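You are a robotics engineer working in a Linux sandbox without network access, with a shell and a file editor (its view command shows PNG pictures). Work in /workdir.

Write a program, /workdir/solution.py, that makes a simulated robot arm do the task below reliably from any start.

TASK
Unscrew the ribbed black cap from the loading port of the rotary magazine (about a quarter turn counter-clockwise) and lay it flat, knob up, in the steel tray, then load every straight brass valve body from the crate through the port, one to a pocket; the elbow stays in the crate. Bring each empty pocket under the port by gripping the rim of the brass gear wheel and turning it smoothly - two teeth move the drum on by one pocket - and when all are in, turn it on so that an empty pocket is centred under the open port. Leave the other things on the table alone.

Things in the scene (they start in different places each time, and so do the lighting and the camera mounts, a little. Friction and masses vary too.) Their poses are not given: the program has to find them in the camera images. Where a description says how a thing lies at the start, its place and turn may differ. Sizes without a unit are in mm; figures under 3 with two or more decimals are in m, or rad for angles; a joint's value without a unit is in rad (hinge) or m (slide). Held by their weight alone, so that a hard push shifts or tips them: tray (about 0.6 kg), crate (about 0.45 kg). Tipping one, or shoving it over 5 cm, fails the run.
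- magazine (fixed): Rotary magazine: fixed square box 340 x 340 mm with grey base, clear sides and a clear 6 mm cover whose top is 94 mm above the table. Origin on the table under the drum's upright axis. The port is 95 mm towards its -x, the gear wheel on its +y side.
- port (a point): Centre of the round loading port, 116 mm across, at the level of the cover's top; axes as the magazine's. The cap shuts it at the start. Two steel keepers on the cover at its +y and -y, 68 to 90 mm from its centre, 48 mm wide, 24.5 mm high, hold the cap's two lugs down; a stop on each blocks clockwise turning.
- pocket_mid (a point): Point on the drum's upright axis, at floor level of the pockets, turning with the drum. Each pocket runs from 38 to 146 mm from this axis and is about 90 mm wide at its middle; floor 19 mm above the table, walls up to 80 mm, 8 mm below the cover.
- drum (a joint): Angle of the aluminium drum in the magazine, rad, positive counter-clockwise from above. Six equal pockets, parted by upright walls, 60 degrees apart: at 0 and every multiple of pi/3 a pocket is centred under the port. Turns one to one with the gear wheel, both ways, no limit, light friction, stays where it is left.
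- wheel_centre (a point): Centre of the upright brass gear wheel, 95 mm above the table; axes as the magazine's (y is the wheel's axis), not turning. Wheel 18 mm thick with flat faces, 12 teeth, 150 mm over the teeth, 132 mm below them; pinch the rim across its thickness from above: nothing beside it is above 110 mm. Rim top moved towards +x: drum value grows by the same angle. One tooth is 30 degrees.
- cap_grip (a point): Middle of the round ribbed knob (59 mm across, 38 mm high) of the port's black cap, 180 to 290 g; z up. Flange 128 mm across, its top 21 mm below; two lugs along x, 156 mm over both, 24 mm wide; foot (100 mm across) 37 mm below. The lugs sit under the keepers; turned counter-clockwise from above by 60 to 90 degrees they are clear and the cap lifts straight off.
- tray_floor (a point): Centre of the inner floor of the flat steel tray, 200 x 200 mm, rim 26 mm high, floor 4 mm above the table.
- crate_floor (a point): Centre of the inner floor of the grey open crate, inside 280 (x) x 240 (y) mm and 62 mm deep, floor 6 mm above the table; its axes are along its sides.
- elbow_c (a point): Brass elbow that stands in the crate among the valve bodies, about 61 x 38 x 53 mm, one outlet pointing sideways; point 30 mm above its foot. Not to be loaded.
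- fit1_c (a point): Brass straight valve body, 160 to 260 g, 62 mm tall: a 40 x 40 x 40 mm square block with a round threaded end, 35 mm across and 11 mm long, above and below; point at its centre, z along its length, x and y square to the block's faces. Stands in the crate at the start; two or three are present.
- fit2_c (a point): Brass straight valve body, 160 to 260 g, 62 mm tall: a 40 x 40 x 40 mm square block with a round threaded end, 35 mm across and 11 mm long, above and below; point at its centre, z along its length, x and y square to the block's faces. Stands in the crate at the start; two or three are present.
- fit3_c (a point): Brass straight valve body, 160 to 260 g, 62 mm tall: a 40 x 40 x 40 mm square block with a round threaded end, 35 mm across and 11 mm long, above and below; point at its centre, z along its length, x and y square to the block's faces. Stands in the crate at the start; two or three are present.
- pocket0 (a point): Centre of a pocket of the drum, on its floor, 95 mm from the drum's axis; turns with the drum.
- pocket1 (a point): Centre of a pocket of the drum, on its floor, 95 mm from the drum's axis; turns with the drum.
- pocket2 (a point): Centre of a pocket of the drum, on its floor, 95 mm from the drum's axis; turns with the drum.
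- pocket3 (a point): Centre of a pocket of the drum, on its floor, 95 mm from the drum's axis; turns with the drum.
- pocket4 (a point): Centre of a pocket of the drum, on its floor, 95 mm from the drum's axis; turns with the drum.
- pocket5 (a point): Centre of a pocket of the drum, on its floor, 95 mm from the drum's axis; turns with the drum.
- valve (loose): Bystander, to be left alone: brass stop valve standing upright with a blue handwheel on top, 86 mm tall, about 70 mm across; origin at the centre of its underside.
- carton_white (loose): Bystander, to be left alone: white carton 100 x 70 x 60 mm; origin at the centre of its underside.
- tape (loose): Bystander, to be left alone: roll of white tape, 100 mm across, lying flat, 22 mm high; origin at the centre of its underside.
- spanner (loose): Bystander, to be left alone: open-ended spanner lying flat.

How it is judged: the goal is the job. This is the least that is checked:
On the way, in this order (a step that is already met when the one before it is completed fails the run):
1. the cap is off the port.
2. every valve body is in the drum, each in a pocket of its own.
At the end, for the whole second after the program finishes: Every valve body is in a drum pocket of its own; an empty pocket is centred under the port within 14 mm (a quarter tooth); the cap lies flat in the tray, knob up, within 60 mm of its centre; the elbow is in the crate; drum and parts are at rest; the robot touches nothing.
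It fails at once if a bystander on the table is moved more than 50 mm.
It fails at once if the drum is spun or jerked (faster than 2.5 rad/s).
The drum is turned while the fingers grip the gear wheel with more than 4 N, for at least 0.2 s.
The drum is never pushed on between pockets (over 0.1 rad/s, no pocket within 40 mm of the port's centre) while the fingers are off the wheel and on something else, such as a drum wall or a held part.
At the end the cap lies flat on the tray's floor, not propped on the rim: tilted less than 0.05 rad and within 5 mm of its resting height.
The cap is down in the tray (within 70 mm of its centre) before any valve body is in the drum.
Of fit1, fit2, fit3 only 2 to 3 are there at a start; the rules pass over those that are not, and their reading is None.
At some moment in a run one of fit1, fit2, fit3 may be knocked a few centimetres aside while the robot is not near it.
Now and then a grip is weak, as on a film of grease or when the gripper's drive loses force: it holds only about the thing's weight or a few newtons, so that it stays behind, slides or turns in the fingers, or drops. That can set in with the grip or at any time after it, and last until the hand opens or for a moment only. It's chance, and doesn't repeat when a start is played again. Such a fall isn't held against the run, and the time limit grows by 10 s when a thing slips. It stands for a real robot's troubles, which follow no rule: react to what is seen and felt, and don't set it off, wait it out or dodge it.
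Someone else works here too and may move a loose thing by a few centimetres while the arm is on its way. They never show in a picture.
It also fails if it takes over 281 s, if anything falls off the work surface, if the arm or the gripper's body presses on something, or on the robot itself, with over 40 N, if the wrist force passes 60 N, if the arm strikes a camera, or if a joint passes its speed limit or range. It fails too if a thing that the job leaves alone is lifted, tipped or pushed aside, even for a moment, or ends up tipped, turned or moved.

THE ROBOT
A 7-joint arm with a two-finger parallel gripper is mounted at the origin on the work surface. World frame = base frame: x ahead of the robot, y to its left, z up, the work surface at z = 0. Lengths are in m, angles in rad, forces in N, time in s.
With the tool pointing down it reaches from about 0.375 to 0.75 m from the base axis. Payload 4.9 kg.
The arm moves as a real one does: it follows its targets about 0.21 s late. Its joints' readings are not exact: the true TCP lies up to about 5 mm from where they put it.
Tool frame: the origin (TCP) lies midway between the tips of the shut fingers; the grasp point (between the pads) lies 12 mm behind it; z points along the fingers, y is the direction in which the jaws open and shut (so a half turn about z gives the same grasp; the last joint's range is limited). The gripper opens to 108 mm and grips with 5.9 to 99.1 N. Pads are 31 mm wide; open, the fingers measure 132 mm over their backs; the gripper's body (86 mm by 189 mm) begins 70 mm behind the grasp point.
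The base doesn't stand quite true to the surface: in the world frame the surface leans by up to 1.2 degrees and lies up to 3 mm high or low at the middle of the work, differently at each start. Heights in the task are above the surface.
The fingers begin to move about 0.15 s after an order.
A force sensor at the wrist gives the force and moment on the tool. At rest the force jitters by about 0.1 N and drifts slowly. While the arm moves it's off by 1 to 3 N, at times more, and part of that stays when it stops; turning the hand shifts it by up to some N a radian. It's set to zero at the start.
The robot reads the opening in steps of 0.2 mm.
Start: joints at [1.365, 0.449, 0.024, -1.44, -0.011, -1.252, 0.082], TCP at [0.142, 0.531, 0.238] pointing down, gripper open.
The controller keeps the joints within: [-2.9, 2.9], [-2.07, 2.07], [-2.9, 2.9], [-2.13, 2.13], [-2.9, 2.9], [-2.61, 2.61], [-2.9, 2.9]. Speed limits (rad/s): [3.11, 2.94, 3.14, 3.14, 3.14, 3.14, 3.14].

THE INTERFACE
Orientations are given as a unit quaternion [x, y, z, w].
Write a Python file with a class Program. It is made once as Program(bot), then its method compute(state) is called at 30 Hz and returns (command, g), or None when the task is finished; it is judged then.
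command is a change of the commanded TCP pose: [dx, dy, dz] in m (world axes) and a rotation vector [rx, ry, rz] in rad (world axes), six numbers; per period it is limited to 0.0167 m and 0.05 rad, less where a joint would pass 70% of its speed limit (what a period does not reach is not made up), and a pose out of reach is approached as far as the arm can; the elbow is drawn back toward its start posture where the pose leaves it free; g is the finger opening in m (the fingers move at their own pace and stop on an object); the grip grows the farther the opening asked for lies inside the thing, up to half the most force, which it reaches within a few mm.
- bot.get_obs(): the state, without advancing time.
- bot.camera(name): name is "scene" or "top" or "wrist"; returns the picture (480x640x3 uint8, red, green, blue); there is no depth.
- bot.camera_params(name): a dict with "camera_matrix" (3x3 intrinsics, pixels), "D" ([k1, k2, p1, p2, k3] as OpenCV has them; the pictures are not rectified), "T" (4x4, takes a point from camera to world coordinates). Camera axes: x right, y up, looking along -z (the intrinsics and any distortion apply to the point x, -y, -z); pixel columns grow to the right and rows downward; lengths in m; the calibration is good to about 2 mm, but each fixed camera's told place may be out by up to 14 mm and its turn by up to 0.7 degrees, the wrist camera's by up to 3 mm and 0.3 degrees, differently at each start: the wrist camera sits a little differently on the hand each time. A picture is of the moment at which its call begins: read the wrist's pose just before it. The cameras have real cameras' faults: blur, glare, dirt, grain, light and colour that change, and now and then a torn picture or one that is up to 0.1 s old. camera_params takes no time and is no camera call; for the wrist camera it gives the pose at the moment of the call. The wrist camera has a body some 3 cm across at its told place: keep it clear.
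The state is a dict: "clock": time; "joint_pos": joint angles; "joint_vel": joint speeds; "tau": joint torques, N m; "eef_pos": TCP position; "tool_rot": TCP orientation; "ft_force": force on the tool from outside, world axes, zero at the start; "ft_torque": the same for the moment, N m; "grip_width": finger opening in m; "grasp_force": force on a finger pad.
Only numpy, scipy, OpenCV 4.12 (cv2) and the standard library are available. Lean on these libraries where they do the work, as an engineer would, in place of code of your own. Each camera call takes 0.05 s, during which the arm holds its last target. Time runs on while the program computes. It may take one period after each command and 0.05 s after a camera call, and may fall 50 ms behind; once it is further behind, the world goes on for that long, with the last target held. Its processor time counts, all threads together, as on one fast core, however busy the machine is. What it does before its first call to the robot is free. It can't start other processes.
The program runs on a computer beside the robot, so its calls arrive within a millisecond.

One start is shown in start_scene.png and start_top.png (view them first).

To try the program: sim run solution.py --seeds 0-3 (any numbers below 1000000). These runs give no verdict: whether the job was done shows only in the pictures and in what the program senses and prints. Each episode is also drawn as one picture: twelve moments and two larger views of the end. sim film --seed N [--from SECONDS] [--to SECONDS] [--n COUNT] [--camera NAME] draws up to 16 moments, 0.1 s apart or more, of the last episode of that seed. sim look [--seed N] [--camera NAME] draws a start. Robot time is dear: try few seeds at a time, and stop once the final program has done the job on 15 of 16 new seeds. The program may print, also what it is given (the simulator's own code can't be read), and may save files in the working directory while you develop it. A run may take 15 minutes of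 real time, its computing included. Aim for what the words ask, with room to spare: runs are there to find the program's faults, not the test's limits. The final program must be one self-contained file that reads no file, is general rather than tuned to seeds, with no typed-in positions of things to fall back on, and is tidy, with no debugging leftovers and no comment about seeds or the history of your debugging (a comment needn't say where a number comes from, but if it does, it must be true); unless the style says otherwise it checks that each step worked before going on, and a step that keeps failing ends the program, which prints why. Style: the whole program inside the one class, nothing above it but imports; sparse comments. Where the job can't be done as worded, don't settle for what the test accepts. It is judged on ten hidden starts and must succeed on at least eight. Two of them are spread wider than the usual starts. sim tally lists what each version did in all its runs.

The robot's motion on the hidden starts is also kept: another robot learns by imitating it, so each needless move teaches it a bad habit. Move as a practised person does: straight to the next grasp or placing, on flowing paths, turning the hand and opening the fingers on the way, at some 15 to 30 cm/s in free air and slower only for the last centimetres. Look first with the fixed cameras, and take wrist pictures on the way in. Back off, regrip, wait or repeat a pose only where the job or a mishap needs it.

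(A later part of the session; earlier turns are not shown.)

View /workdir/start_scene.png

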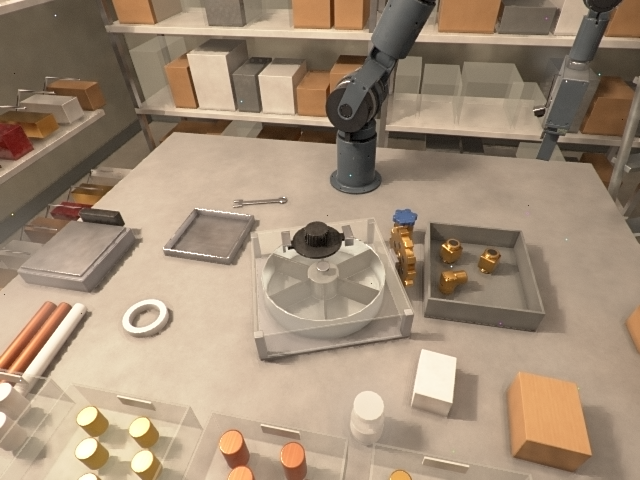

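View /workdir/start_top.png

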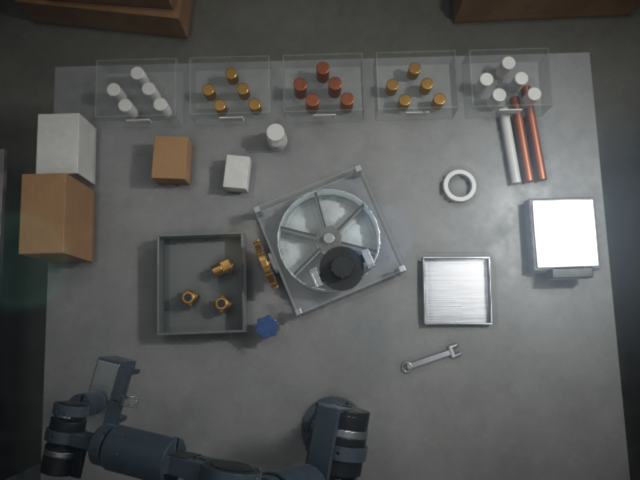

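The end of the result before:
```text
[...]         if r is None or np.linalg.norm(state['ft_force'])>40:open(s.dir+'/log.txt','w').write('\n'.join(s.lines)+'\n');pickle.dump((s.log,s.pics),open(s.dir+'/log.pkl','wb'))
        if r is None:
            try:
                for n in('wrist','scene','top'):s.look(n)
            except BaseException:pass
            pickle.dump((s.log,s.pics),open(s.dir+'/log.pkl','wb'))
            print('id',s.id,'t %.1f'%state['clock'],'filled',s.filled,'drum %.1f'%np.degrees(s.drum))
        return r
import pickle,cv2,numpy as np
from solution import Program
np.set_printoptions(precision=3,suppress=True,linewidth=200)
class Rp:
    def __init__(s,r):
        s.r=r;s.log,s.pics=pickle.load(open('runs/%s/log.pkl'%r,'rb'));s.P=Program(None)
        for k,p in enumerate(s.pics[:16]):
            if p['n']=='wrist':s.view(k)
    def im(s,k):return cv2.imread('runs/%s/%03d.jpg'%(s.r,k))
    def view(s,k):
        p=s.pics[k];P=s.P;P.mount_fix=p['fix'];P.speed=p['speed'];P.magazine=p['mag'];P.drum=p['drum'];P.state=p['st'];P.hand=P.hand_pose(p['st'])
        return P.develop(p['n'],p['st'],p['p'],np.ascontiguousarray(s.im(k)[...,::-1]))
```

```bash
cd /workdir && tail -8 src/3_move.py; head -28 src/4_track.py; cat faults.py; ls runs; tail -40 runs/96275/log.txt | cut -c1-200; cat sheet.py
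```

```bash
cd /workdir && sim tally; tail -25 runs/45041/log.txt | cut -c1-200
```

```text
        yield from self.pause(0.25)

    def nearest_yaw(self, yaw, period, wanted, place):
        """The equivalent yaw closest to the wanted one that the last joint can take at that place."""
        options = wanted + self.wrap(yaw - wanted, period) + period * np.arange(-4, 5)
        options = options[np.abs(options - np.arctan2(place[1], place[0])) < 2.55]
        return options[np.abs(options - wanted).argmin()]

    # ---- keeping track of things ----

    def survey(self):
        params = self.bot.camera_params("top")
        picture = np.median([self.bot.camera("top") for _ in range(3)], axis=0).astype(np.uint8)
        view = self.develop("top", self.state, params, picture)
        middle, half = np.array([0.5, 0.0]), (0.33, 0.7)

        def free(*taken):
            return lambda xy: np.all([np.abs(np.linalg.norm(xy, axis=-1) - 0.56) < 0.24]
                                     + [np.linalg.norm(xy - pose[:2], axis=-1) > gap for pose, gap in taken], axis=0)

        def find(edges, centre, half, yaws, allowed=None):
            pose, _ = self.search(view, edges, centre, half, 0, yaws, allowed, 0.005)
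            return self.fit_edges([view], edges, pose, [0.01, 0.01, 0, 0.05, 0, 0])

        tried = []
        while len(tried) < 4 and not any(found > 0.6 for _, found in tried):
            allowed = free(*((pose, 0.04) for pose, _ in tried))
            drum, _ = self.search(view, self.ring(0.149, 0.080, 0, 90), middle, half, 0, [0], allowed)
            tried.append(find(self.shut_edges, drum, 0.012, np.arange(-np.pi, np.pi, 0.06)))
        self.magazine, found = max(tried, key=lambda fit: fit[1])
        if found < 0.45:
            raise LookupError("magazine")
        self.crate, _ = find(self.crate_edges, middle, half, np.arange(-1.56, 1.57, 0.06), free((self.magazine, 0.27)))
        self.tray, found = find(self.tray_rim, middle, half, np.arange(-0.78, 0.79, 0.06),
                                free((self.magazine, 0.25), (self.crate, 0.21)))
        if found < 0.3:
class B3(Program):pass
class Program(B3):
    def __init__(s,bot):
        super().__init__(bot);s.todo=list(PLAN);s.until=-1;s.phase=None;s.hold=None
        for n in('take_cap','lay_cap','put_valve','turn_wheel','take_valve'):setattr(s,n,s.ph(n,getattr(s,n)))
    def ph(s,n,f):
        def g(*a):
            s.phase=n;s.t0=s.state['clock'];r=yield from f(*a);s.phase=None;return r
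        return g
    def fault(s,st,g):
        if s.todo and s.phase==s.todo[0][0] and st['clock']>s.until+1 and st['grasp_force']>8:
            l=s.to_local(s.magazine,s.hand[:3])
            if eval(s.todo[0][1],dict(x=l[0],y=l[1],z=l[2],t=st['clock']-s.t0,dp=np.hypot(l[0]+.095,l[1]),tv=np.linalg.norm(s.hand[:2]-s.tray[:2]),mv=bool(s.moves))):
                _,c,d,w=s.todo.pop(0);s.until=st['clock']+d;s.hold=st['grip_width']+w;s.say('FAULT',s.phase,c,l)
        return s.hold if st['clock']<s.until else g
45041
96275
 31.97      . fit_brass 42  elbow (array([0.509, 0.464, 0.037, 3.76 , 0.   , 0.   ]), 1.0, 0.0)
 31.97      . fit_brass 42  standing (array([0.443, 0.447, 0.04 , 0.394, 0.   , 0.   ]), 1.0, 0.0)
 31.97      . find_lost 42   0
 31.97      . watch_parts 42   False
 32.55 travel arrived 0.6s hand [ 0.465  0.256  0.244 -1.021  0.   ] shift [0. 0. 0.] w 65.8 gf 0 Fmax 2 drum 1.5
 32.82      . fit_brass 43  elbow (array([0.509, 0.464, 0.037, 3.76 , 0.   , 0.   ]), 1.0, 0.0)
 32.82      . fit_brass 43  standing (array([0.443, 0.447, 0.04 , 0.394, 0.   , 0.   ]), 1.0, 0.0)
 32.82      . find_lost 43   0
 32.82      . watch_parts 43   False
 32.82      . pocket_is_full 43   False
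 32.82      . find_lost 44   0
 32.82      . watch_parts 44   False
 32.82      . pocket_is_full 44   False
 32.82      . find_lost 45   0
 32.82      . watch_parts 45   False
 32.82      . pocket_is_full 45   False
 34.03 travel arrived 1.2s hand [ 0.537  0.399  0.248 -0.263  0.002] shift [0. 0. 0.] w 66.0 gf 0 Fmax 3 drum 1.5
 34.30      . fit_brass 46  elbow (array([0.505, 0.462, 0.037, 3.811, 0.   , 0.   ]), 0.036, 0.389)
 34.30      . fit_brass 46  standing (array([0.443, 0.447, 0.04 , 0.394, 0.   , 0.   ]), 1.0, 0.0)
 34.30      . find_lost 46   0
 34.30      . watch_parts 46   False
 34.30      . pocket_is_full 46   False
 34.30      . find_lost 47   0
 34.30      . watch_parts 47   False
 34.30      . pocket_is_full 47   False
 34.30      . find_lost 48   0
 34.30      . watch_parts 48   False
 34.30      . pocket_is_full 48   False
 35.28 travel arrived 1.0s hand [0.529 0.408 0.249 0.489 0.002] shift [0. 0. 0.] w 66.0 gf 0 Fmax 1 drum 1.5
 35.55      . fit_brass 49  elbow (array([0.504, 0.461, 0.037, 3.745, 0.   , 0.   ]), 0.013, 0.833)
 35.55      . fit_brass 49  standing (array([0.441, 0.444, 0.04 , 0.479, 0.   , 0.   ]), 0.074, 0.391)
 35.55      . find_lost 49   0
 35.55      . watch_parts 49   False
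 35.55      . pocket_is_full 49   False
 35.55      . find_lost 50   0
 35.55      . watch_parts 50   False
 35.55      . pocket_is_full 50   False
 35.55      . find_lost 51   0
 35.55      . watch_parts 51   False
 35.55      . pocket_is_full 51   False
import sys,pickle,cv2,numpy as np
r=sys.argv[1];log,pics=pickle.load(open('runs/%s/log.pkl'%r,'rb'));ims=[]
for k in map(int,sys.argv[2:]):
    im=cv2.imread('runs/%s/%03d.jpg'%(r,k));n=pics[k]['n'];im=im[:320] if n=='wrist' else im[80:400]
    cv2.putText(im,'%d %s %.2f'%(k,n,pics[k]['st']['clock']),(5,315),0,.6,(0,255,255));ims.append(im)
ims+=[ims[0]*0]*2
cv2.imwrite('m.png',np.vstack([np.hstack(ims[k:k+3]) for k in range(0,len(ims)-2,3)]))
```

```text
versions 1-1: 20 runs
version 2, fly.py: 2 runs, on seeds 1,4; peak wrist force 2 N, highest fall 0 mm, largest shift of a thing to be left alone 0 mm
version 3, dev.py: 1 runs, on seeds 1; peak wrist force 62 N, highest fall 0 mm, largest shift of a thing to be left alone 0 mm
version 4, exp.py: 1 runs, on seeds 4; peak wrist force 47 N, highest fall 0 mm, largest shift of a thing to be left alone 0 mm
version 5, dev.py: 2 runs, on seeds 1,6; peak wrist force 29 N, highest fall 0 mm, largest shift of a thing to be left alone 0 mm
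version 6, dev.py: 4 runs, on seeds 20-23; peak wrist force 29 N, highest fall 0 mm, largest shift of a thing to be left alone 0 mm
version 7, exp.py: 3 runs, on seeds 20,22-23; peak wrist force 21 N, highest fall 0 mm, largest shift of a thing to be left alone 0 mm
version 8, fa.py: 1 runs, on seeds 22; peak wrist force 76 N, highest fall 41 mm, largest shift of a thing to be left alone 98 mm
version 9, fb.py: 1 runs, on seeds 6; peak wrist force 65 N, highest fall 95 mm, largest shift of a thing to be left alone 0 mm
version 10, fa.py: 1 runs, on seeds 22; peak wrist force 3 N, highest fall 12 mm, largest shift of a thing to be left alone 0 mm
version 11, fb.py: 1 runs, on seeds 6; peak wrist force 11 N, highest fall 104 mm, largest shift of a thing to be left alone 0 mm
version 12, fa.py: 1 runs, on seeds 22; peak wrist force 28 N, highest fall 84 mm, largest shift of a thing to be left alone 0 mm
version 13, fb.py: 1 runs, on seeds 6; peak wrist force 13 N, highest fall 100 mm, largest shift of a thing to be left alone 0 mm
The program as it stands hasn't run.
 52.13      . watch_magazine 85   True
 52.42      . fit_edges 86   (array([ 0.574, -0.043, -0.   , -0.039,  0.   ,  0.   ]), 0.326)
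 52.42      . watch_magazine 86   True
 52.70      . fit_edges 87   (array([ 0.574, -0.043, -0.   , -0.039,  0.   ,  0.   ]), 0.295)
 52.70      . watch_magazine 87   True
 52.98      . fit_edges 88   (array([ 0.575, -0.043, -0.   , -0.044,  0.   ,  0.   ]), 0.316)
 52.98      . watch_magazine 88   True
 53.27      . fit_edges 89   (array([ 0.575, -0.042, -0.   , -0.045,  0.   ,  0.   ]), 0.321)
 53.27      . watch_magazine 89   True
 53.92 travel arrived 2.6s hand [ 0.549  0.15   0.143  0.004 -0.501] shift [0.3 0.1 0. ] w 52.0 gf 0 Fmax 2 drum 57.0
 54.78 grip True 0.9s hand [ 0.555  0.157  0.137 -0.027 -0.514] shift [ 0.2  0.9 -0. ] w 17.8 gf 49 Fmax 17 drum 57.0
 56.02      . drum_angle 90   0.43633231299858244
 57.07      . drum_angle 92   -0.052359877559829626
 57.07      . pocket_is_full 92   False
 57.07      . pocket_is_full 92   False
 57.07 turn_wheel [0.55  0.425] 2.3s hand [ 0.603  0.154  0.134 -0.025  0.441] shift [-0.3 -1.1 -1.6] w 18.3 gf 21 Fmax 21 drum 117.0
 57.37 release None 0.3s hand [ 0.604  0.152  0.134 -0.025  0.441] shift [-0.3 -1.1 -1.6] w 21.1 gf 0 Fmax 13 drum 117.0
 57.37      . choose_grasp 92   grasp [ 0.     0.    -0.006 -3.142  0.   ] open 66 room -0.8
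 57.37      . choose_grasp 92   grasp [ 0.     0.    -0.006 -3.142  0.   ] open 66 room -0.8
 59.07 travel arrived 1.7s hand [ 0.417  0.319  0.251 -0.027  0.021] shift [0. 0. 0.] w 66.0 gf 0 Fmax 2 drum 117.0
 59.33      . fit_brass 93  elbow (array([0.59 , 0.321, 0.035, 5.399, 0.   , 0.   ]), 0.029, 1.0)
 59.33      . fit_brass 93  lying (array([0.415, 0.324, 0.026, 2.091, 0.   , 0.   ]), 0.028, 1.0)
 59.33      . fit_edges 93   (array([ 0.522,  0.344, -0.   ,  0.039,  0.   ,  0.   ]), 0.655)
 59.33      . watch_parts 93   True
 59.33      . choose_grasp 93   grasp [ 0.008  0.    -0.006 -3.142  0.   ] open 66 room -0.6
```

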